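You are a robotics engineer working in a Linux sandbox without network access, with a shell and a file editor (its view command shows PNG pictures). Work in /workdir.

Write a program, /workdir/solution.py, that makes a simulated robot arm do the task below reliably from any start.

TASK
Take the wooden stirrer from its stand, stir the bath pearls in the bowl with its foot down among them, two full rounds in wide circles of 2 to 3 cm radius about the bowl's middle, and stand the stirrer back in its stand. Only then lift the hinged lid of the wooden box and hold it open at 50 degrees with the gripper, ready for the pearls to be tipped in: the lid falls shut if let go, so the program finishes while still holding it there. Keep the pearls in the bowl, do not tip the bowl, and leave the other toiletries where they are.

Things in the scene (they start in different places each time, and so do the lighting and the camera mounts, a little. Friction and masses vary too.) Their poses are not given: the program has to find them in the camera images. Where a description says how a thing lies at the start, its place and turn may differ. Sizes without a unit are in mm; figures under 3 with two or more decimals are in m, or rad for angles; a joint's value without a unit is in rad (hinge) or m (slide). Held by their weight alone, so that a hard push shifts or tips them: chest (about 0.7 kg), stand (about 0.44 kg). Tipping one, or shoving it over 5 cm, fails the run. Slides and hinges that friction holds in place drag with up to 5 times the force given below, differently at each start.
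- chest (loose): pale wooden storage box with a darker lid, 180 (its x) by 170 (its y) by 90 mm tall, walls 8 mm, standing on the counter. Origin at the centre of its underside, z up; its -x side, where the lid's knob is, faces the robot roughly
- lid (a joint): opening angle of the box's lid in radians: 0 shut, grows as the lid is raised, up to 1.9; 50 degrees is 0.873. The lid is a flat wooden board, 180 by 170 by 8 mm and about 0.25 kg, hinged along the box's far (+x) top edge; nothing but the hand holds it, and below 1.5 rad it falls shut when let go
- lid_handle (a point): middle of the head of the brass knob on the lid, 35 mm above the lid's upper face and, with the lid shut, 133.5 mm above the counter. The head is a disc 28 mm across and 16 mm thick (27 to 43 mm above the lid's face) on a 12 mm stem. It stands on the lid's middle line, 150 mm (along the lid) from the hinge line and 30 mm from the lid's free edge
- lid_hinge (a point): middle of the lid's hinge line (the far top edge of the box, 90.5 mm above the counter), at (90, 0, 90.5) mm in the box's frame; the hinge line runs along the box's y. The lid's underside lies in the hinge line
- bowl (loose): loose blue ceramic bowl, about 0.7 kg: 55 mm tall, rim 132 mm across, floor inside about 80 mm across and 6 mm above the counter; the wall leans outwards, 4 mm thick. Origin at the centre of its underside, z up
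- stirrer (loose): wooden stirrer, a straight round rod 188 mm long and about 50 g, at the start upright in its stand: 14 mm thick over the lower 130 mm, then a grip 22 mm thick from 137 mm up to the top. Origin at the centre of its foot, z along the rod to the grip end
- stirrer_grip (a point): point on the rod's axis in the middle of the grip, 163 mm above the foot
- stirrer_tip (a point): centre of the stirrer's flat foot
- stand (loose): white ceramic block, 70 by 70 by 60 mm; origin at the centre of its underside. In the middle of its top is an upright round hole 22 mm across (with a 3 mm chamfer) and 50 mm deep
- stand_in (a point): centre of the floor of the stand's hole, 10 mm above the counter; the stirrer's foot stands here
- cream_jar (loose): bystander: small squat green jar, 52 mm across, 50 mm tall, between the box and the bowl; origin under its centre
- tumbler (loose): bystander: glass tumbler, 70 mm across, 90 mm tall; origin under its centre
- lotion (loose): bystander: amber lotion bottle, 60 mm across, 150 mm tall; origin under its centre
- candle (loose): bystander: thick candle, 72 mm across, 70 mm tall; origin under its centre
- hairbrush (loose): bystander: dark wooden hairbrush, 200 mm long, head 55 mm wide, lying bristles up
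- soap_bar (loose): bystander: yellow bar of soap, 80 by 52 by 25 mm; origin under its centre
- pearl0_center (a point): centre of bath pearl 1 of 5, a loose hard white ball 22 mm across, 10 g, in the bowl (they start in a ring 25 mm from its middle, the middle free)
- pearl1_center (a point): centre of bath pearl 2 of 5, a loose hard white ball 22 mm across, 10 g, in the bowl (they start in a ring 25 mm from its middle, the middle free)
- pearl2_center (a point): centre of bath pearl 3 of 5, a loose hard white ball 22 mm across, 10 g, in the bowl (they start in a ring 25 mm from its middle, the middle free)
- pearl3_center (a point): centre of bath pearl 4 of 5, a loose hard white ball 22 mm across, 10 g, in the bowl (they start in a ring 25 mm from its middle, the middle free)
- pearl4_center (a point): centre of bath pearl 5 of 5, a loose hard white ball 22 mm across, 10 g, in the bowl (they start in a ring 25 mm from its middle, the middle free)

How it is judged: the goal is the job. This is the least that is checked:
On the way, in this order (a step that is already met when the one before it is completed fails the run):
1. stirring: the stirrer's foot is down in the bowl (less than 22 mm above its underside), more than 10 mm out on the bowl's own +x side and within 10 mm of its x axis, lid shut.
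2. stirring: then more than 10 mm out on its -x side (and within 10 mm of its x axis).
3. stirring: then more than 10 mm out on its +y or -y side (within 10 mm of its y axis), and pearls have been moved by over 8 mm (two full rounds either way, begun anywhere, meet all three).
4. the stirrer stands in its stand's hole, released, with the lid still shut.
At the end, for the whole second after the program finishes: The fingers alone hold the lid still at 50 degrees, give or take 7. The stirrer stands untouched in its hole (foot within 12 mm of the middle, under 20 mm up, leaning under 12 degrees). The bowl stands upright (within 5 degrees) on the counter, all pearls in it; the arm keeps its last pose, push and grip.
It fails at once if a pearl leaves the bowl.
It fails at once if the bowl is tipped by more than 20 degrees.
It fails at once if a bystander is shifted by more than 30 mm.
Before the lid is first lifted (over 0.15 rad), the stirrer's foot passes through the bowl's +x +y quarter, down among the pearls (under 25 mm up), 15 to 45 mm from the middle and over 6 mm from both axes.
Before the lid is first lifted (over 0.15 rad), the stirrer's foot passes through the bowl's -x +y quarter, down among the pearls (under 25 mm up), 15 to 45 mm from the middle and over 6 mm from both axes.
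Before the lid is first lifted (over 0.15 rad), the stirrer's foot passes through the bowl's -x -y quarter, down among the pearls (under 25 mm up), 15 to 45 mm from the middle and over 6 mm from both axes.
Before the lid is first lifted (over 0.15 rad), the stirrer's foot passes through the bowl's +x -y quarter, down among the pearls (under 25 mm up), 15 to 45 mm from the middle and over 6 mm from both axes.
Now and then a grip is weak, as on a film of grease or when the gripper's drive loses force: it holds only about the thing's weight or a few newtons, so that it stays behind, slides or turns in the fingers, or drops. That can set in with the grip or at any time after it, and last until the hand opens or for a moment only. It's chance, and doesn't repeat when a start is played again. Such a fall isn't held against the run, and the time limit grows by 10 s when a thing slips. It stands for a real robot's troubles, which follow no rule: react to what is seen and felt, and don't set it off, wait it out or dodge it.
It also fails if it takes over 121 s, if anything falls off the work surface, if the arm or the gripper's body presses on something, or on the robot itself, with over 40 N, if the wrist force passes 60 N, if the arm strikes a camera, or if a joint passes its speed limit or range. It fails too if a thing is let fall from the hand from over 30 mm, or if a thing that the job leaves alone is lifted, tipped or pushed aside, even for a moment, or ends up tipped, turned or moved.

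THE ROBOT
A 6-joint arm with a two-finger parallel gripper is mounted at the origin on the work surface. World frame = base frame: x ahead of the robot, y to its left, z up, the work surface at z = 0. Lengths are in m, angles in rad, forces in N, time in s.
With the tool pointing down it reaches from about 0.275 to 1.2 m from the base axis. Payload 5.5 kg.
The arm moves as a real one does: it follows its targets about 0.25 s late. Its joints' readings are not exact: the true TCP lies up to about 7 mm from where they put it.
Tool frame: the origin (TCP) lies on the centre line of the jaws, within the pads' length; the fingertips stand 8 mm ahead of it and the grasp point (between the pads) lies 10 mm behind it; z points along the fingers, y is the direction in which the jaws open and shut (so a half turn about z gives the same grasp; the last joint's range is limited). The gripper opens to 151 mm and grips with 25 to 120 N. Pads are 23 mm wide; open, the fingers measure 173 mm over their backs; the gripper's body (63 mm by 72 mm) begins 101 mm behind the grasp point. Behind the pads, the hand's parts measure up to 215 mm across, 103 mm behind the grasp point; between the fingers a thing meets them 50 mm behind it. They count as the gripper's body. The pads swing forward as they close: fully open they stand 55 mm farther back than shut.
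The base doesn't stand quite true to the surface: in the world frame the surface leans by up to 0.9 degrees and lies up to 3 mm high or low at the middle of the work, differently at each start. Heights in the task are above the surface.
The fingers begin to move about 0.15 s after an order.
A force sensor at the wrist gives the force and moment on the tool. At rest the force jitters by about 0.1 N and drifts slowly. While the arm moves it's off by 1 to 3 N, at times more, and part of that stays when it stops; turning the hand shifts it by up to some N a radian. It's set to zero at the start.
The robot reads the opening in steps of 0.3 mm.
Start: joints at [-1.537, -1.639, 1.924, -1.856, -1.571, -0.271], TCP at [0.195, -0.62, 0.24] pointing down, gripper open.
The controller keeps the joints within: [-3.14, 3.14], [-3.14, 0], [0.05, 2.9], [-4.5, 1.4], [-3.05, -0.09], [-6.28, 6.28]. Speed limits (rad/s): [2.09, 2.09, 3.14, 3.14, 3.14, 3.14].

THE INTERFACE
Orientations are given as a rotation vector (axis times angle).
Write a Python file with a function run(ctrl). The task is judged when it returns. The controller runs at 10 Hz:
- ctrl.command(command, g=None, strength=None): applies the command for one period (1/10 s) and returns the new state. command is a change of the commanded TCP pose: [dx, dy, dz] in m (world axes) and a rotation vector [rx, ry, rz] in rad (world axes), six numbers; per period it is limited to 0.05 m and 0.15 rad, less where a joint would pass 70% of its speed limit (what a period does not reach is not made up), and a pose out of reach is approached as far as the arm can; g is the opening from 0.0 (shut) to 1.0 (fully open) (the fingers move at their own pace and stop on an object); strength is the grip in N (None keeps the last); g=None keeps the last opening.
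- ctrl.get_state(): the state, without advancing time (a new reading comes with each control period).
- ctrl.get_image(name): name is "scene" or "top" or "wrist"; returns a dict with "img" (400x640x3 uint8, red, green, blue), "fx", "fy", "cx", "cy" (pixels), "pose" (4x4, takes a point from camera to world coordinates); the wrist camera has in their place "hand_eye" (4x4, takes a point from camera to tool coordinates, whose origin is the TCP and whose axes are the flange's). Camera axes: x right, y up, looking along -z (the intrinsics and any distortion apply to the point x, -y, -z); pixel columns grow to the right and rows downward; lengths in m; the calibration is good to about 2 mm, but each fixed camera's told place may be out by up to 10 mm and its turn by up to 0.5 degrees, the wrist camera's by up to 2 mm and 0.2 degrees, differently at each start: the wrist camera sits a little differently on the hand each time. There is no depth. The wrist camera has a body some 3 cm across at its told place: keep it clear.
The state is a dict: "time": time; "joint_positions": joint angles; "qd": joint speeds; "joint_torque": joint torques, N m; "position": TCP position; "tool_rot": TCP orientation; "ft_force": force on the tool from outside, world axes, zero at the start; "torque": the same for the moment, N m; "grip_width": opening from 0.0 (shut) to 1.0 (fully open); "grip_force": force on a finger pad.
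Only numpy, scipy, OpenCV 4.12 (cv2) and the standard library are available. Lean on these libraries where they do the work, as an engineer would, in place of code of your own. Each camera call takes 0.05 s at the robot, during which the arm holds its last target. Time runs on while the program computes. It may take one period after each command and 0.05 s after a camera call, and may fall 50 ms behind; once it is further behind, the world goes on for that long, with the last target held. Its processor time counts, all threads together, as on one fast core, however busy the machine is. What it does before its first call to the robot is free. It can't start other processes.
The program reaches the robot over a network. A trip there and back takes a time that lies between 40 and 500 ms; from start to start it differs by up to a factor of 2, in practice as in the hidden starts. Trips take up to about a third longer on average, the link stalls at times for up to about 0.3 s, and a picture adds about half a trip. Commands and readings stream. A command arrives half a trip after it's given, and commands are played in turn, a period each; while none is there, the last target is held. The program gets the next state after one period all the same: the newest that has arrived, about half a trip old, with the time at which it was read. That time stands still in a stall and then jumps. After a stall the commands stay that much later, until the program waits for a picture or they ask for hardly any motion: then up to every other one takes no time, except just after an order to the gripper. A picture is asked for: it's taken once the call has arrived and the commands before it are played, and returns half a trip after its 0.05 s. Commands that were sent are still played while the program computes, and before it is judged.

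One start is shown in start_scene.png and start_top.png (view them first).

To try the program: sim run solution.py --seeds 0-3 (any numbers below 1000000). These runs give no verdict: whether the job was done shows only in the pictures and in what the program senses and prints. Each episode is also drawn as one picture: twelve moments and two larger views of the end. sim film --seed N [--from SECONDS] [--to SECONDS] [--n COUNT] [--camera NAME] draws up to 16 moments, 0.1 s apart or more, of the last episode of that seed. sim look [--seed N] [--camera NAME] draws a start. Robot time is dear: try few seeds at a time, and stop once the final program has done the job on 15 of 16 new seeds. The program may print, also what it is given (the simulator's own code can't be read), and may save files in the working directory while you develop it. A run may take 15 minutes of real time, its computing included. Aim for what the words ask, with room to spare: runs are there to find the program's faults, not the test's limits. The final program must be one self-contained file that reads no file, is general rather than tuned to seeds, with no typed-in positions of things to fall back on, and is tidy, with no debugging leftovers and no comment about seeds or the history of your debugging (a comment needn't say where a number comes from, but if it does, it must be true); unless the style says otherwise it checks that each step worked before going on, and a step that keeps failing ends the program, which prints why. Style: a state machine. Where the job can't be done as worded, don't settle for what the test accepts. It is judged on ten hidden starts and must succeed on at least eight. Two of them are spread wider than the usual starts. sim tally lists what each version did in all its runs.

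View /workdir/start_scene.png

View /workdir/start_top.png

```bash
cd /workdir; ls -la; sim --help; sim run --help; sim look --help; sim film --help; nproc; python3 -c "import cv2, scipy; print(cv2.__version__, scipy.__version__)"; python3 -c "import matplotlib"
```

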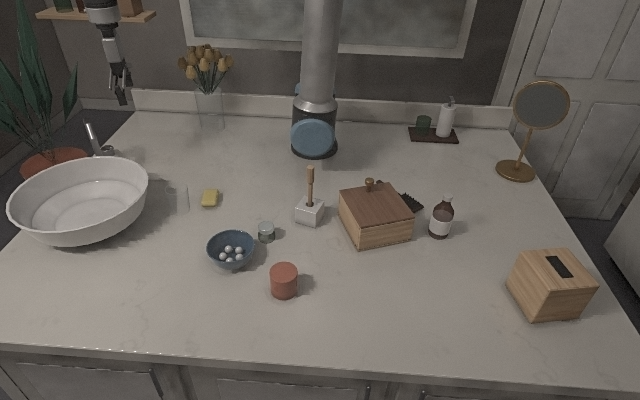

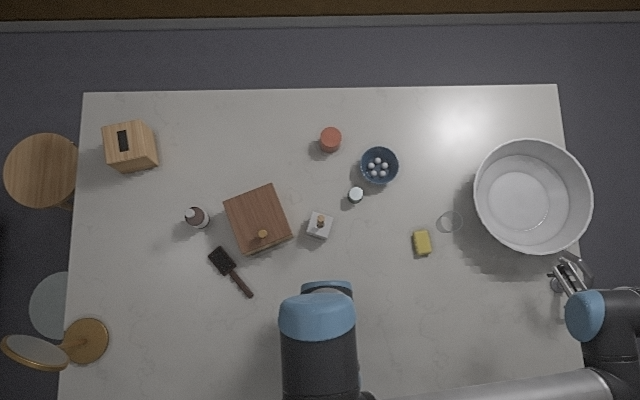

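```text
total 644
drwxr-xr-x  3 agent agent   4096 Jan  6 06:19 .
drwxr-xr-x 23 root  root    4096 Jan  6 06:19 ..
drwxr-xr-x  2 agent agent   4096 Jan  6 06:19 pics
-rw-r--r--  1 agent agent 318673 Jan  1  1970 start_scene.png
-rw-r--r--  1 agent agent 324454 Jan  1  1970 start_top.png
usage: sim [-h] {run,look,film,tally} ...

positional arguments:
  {run,look,film,tally}

options:
  -h, --help            show this help message and exit
usage: sim run [-h] [--seeds SEEDS] [--film] program

positional arguments:
  program

options:
  -h, --help     show this help message and exit
  --seeds SEEDS
  --film
usage: sim look [-h] [--seed SEED] [--camera CAMERA]

options:
  -h, --help       show this help message and exit
  --seed SEED
  --camera CAMERA
usage: sim film [-h] [--seed SEED] [--from START] [--to STOP] [--n N]
                [--camera CAMERA]

options:
  -h, --help       show this help message and exit
  --seed SEED
  --from START
  --to STOP
  --n N
  --camera CAMERA
4
4.12.0 1.16.1
Traceback (most recent call last):
  File "<string>", line 1, in <module>
    import matplotlib
ModuleNotFoundError: No module named 'matplotlib'
```

```bash
cd /workdir; for s in 1 2 3 4 5 6; do sim look --seed $s --camera top; done; sim look --seed 1 --camera wrist; sim look --seed 1; ls -la . pics
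cat > probe.py <<'E'
import numpy as np, cv2, pickle, time
def run(ctrl):
    s=ctrl.get_state(); print(s)
    d={}
    for n in ["scene","top","wrist"]:
        im=ctrl.get_image(n); d[n]=im
        print(n,{k:v for k,v in im.items() if k!='img'}, ctrl.get_state()['time'])
    pickle.dump(d,open('/workdir/p0.pkl','wb'))
E
sim run probe.py --seeds 0
```

```text
picture: /workdir/pics/look_1.png
picture: /workdir/pics/look_2.png
picture: /workdir/pics/look_3.png
picture: /workdir/pics/look_4.png
picture: /workdir/pics/look_5.png
picture: /workdir/pics/look_6.png
picture: /workdir/pics/look_7.png
picture: /workdir/pics/look_8.png
.:
total 644
drwxr-xr-x  3 agent agent   4096 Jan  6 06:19 .
drwxr-xr-x 23 root  root    4096 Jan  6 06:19 ..
drwxr-xr-x  2 agent agent   4096 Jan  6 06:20 pics
-rw-r--r--  1 agent agent 318673 Jan  1  1970 start_scene.png
-rw-r--r--  1 agent agent 324454 Jan  1  1970 start_top.png

pics:
total 2568
drwxr-xr-x 2 agent agent   4096 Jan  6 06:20 .
drwxr-xr-x 3 agent agent   4096 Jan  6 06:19 ..
-rw-r--r-- 1 agent agent 318495 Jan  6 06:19 look_1.png
-rw-r--r-- 1 agent agent 330334 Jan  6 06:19 look_2.png
-rw-r--r-- 1 agent agent 326309 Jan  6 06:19 look_3.png
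-rw-r--r-- 1 agent agent 329681 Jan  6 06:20 look_4.png
-rw-r--r-- 1 agent agent 331591 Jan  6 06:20 look_5.png
-rw-r--r-- 1 agent agent 330448 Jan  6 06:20 look_6.png
-rw-r--r-- 1 agent agent 315463 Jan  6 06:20 look_7.png
-rw-r--r-- 1 agent agent 326579 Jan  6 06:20 look_8.png
seed 0: ran (2.66 s)
  peaks (forces smoothed over 0.04 s; joint_speed as a share of its limit): {'wrist_N': 0.03, 'joint_speed': 0.0}
  printed:
    {'time': 0.0, 'joint_positions': array([-1.53701353, -1.63870734,  1.9242258 , -1.85629476, -1.57079999,
           -0.27103556]), 'qd': array([ 6.82510964e-04, -4.21216035e-04, -8.91849607e-04, -8.31461752e-04,
           -4.84936296e-04, -5.13702619e-05]), 'joint_torque': array([-2.52429861e-01, -3.99674356e+01, -4.71910761e+01, -4.55762396e+00,
           -4.75234846e-03,  9.88601258e-03]), 'position': array([ 0.19505269, -0.62004381,  0.23999761]), 'tool_rot': array([-2.53293892e+00,  1.85842413e+00,  2.39736585e-05]), 'ft_force': array([0., 0., 0.]), 'torque': array([-3.72108151e-05, -5.23568056e-04,  3.16711762e-04]), 'grip_force': 0.0, 'grip_width': 0.9990716180371354}
    scene {'fx': 404.90319292081995, 'fy': 404.90319292081995, 'cx': 314.5479082363884, 'cy': 200.47326989364112, 'pose': array([[-0.02791751, -0.631511  ,  0.77486416,  1.42885894],
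           [ 0.9994611 , -0.03102385,  0.01072519,  0.06487425],
           [ 0.0172662 ,  0.77474601,  0.63203679,  0.87616531],
           [ 0.        ,  0.        ,  0.        ,  1.        ]])} 0.3167
    top {'fx': 449.2450317948114, 'fy': 449.2450317948114, 'cx': 314.09721699363683, 'cy': 196.37928128005998, 'pose': array([[-0.01013693,  0.98204615, -0.18836828,  0.25777434],
           [-0.99991942, -0.01139484, -0.0055962 ,  0.02685085],
           [-0.00764215,  0.18829638,  0.98208252,  1.50697124],
           [ 0.        ,  0.        ,  0.        ,  1.        ]])} 0.7917
    wrist {'fx': 382.6961557763246, 'fy': 382.6961557763246, 'cx': 316.8853724009708, 'cy': 200.72225236523425, 'hand_eye': array([[ 7.20178769e-04,  9.48255795e-01,  3.17506579e-01,
             8.51820472e-02],
           [ 9.99999720e-01, -6.18782148e-04, -4.20195418e-04,
             6.73068956e-03],
           [-2.01985337e-04,  3.17506793e-01, -9.48255976e-01,
            -2.16473857e-01],
           [ 0.00000000e+00,  0.00000000e+00,  0.00000000e+00,
             1.00000000e+00]])} 1.2333
1 run
```

```bash
cd /workdir; python3 -c "
import cv2,numpy as np
I=[cv2.imread(f'pics/look_{i}.png') for i in range(1,9)]
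print([i.shape for i in I])
cv2.imwrite('m.png',np.vstack([np.hstack(I[i:i+2]) for i in range(0,8,2)]))"; ls . pics
```

View /workdir/m.png

```text
[(400, 640, 3), (400, 640, 3), (400, 640, 3), (400, 640, 3), (400, 640, 3), (400, 640, 3), (400, 640, 3), (400, 640, 3)]
.:
m.png
p0.pkl
pics
probe.py
start_scene.png
start_top.png

pics:
look_1.png
look_2.png
look_3.png
look_4.png
look_5.png
look_6.png
look_7.png
look_8.png
```

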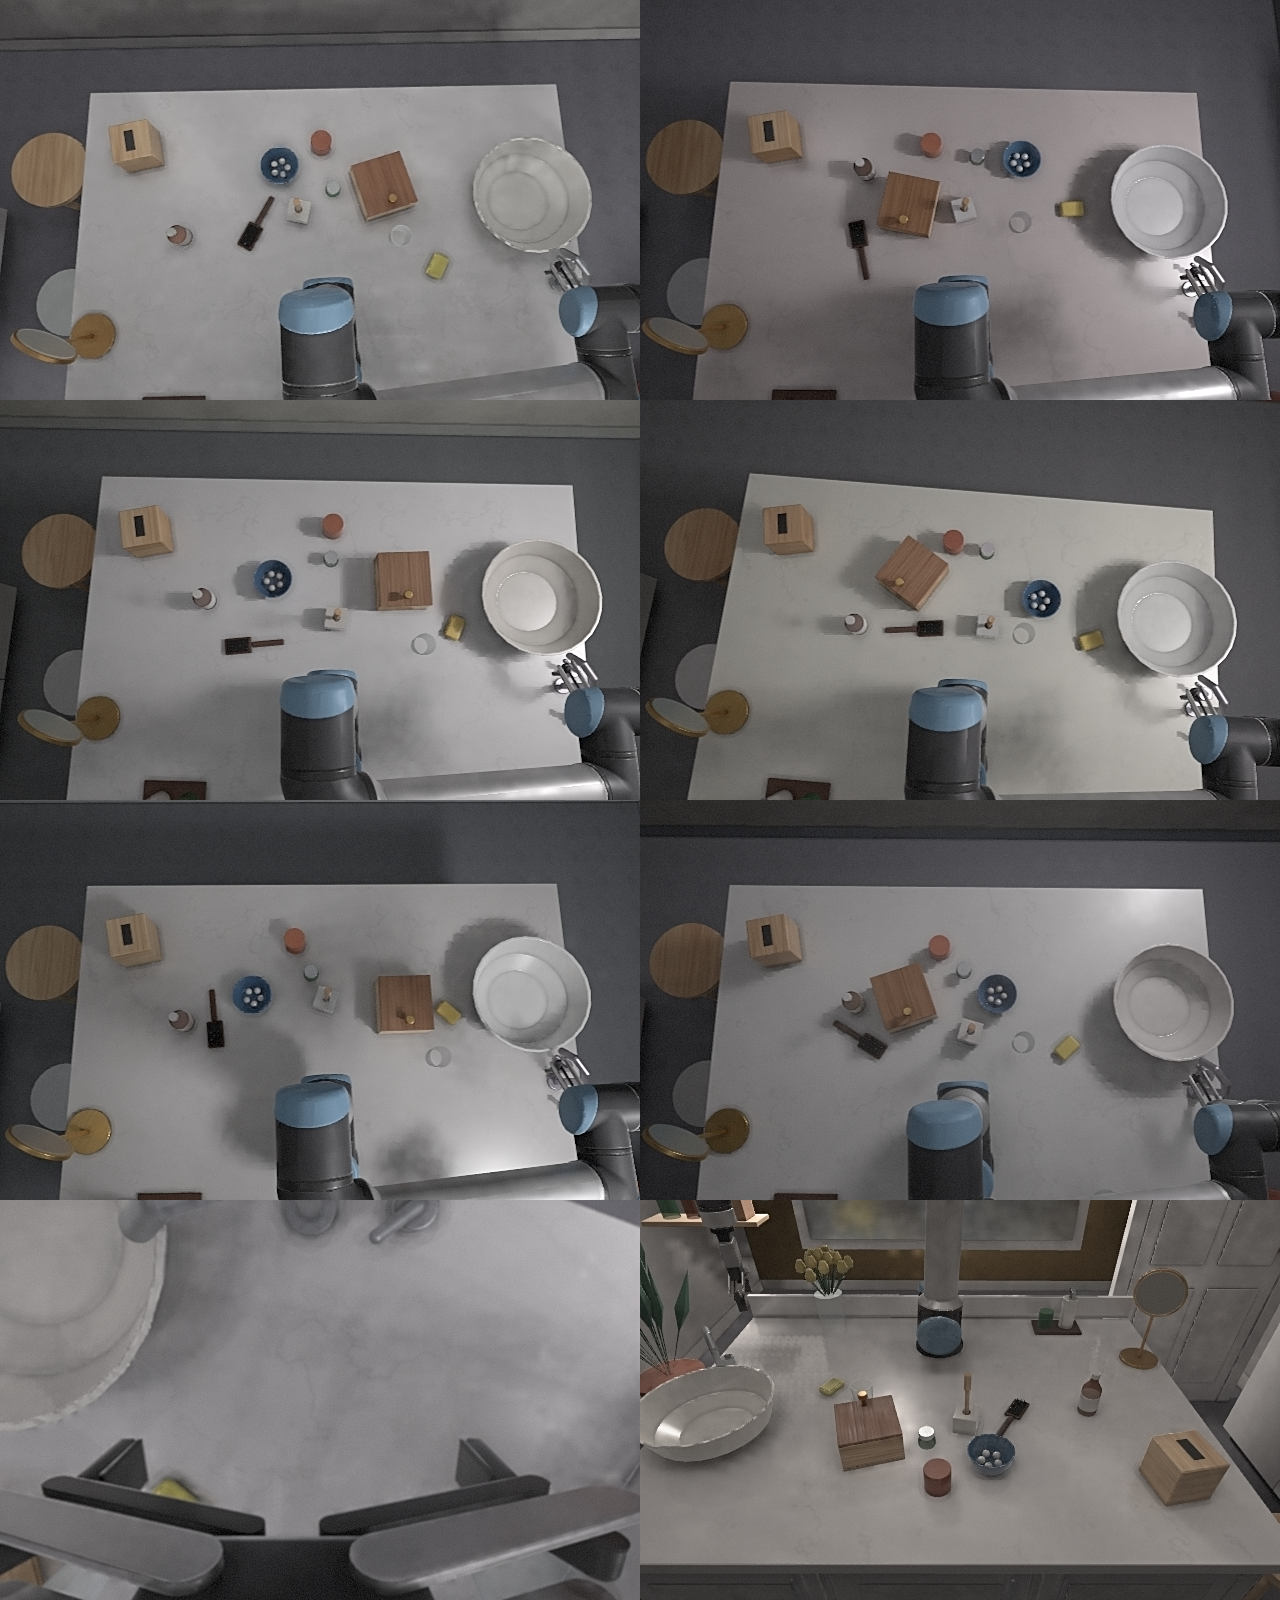

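```bash
cd /workdir; mkdir -p data; python3 -c "
import cv2,numpy as np,pickle
d=pickle.load(open('p0.pkl','rb'))
a=cv2.resize(d['top']['img'][100:310,150:480,::-1],None,fx=4,fy=4,interpolation=cv2.INTER_CUBIC)
b=cv2.resize(d['scene']['img'][130:320,160:490,::-1],None,fx=4,fy=4,interpolation=cv2.INTER_CUBIC)
cv2.imwrite('m.png',np.vstack([a,b]))
for i in range(1,7):
  I=cv2.imread(f'pics/look_{i}.png'); 
I=d['top']['img']; H=cv2.cvtColor(cv2.GaussianBlur(I,(3,3),0),cv2.COLOR_RGB2HSV)
for n,p in dict(lid=(255,210),bowl=(392,160),candle=(330,138),tissue=(135,135),cap=(317,315),counter=(400,280),rod=(321,221),knob=(262,233),soap=(422,242)).items(): print(n,I[p[1],p[0]],H[p[1],p[0]])
"
```

View /workdir/m.png

```text
lid [116  84  66] [ 11 112 114]
bowl [60 70 83] [107  73  80]
candle [161 158 152] [ 20  14 161]
tissue [135 109  89] [ 13  88 133]
cap [109 131 151] [104  72 152]
counter [166 162 156] [ 18  15 165]
rod [106 103  99] [ 20  14 108]
knob [96 75 60] [12 96 96]
soap [168 165 159] [ 20  14 169]
```

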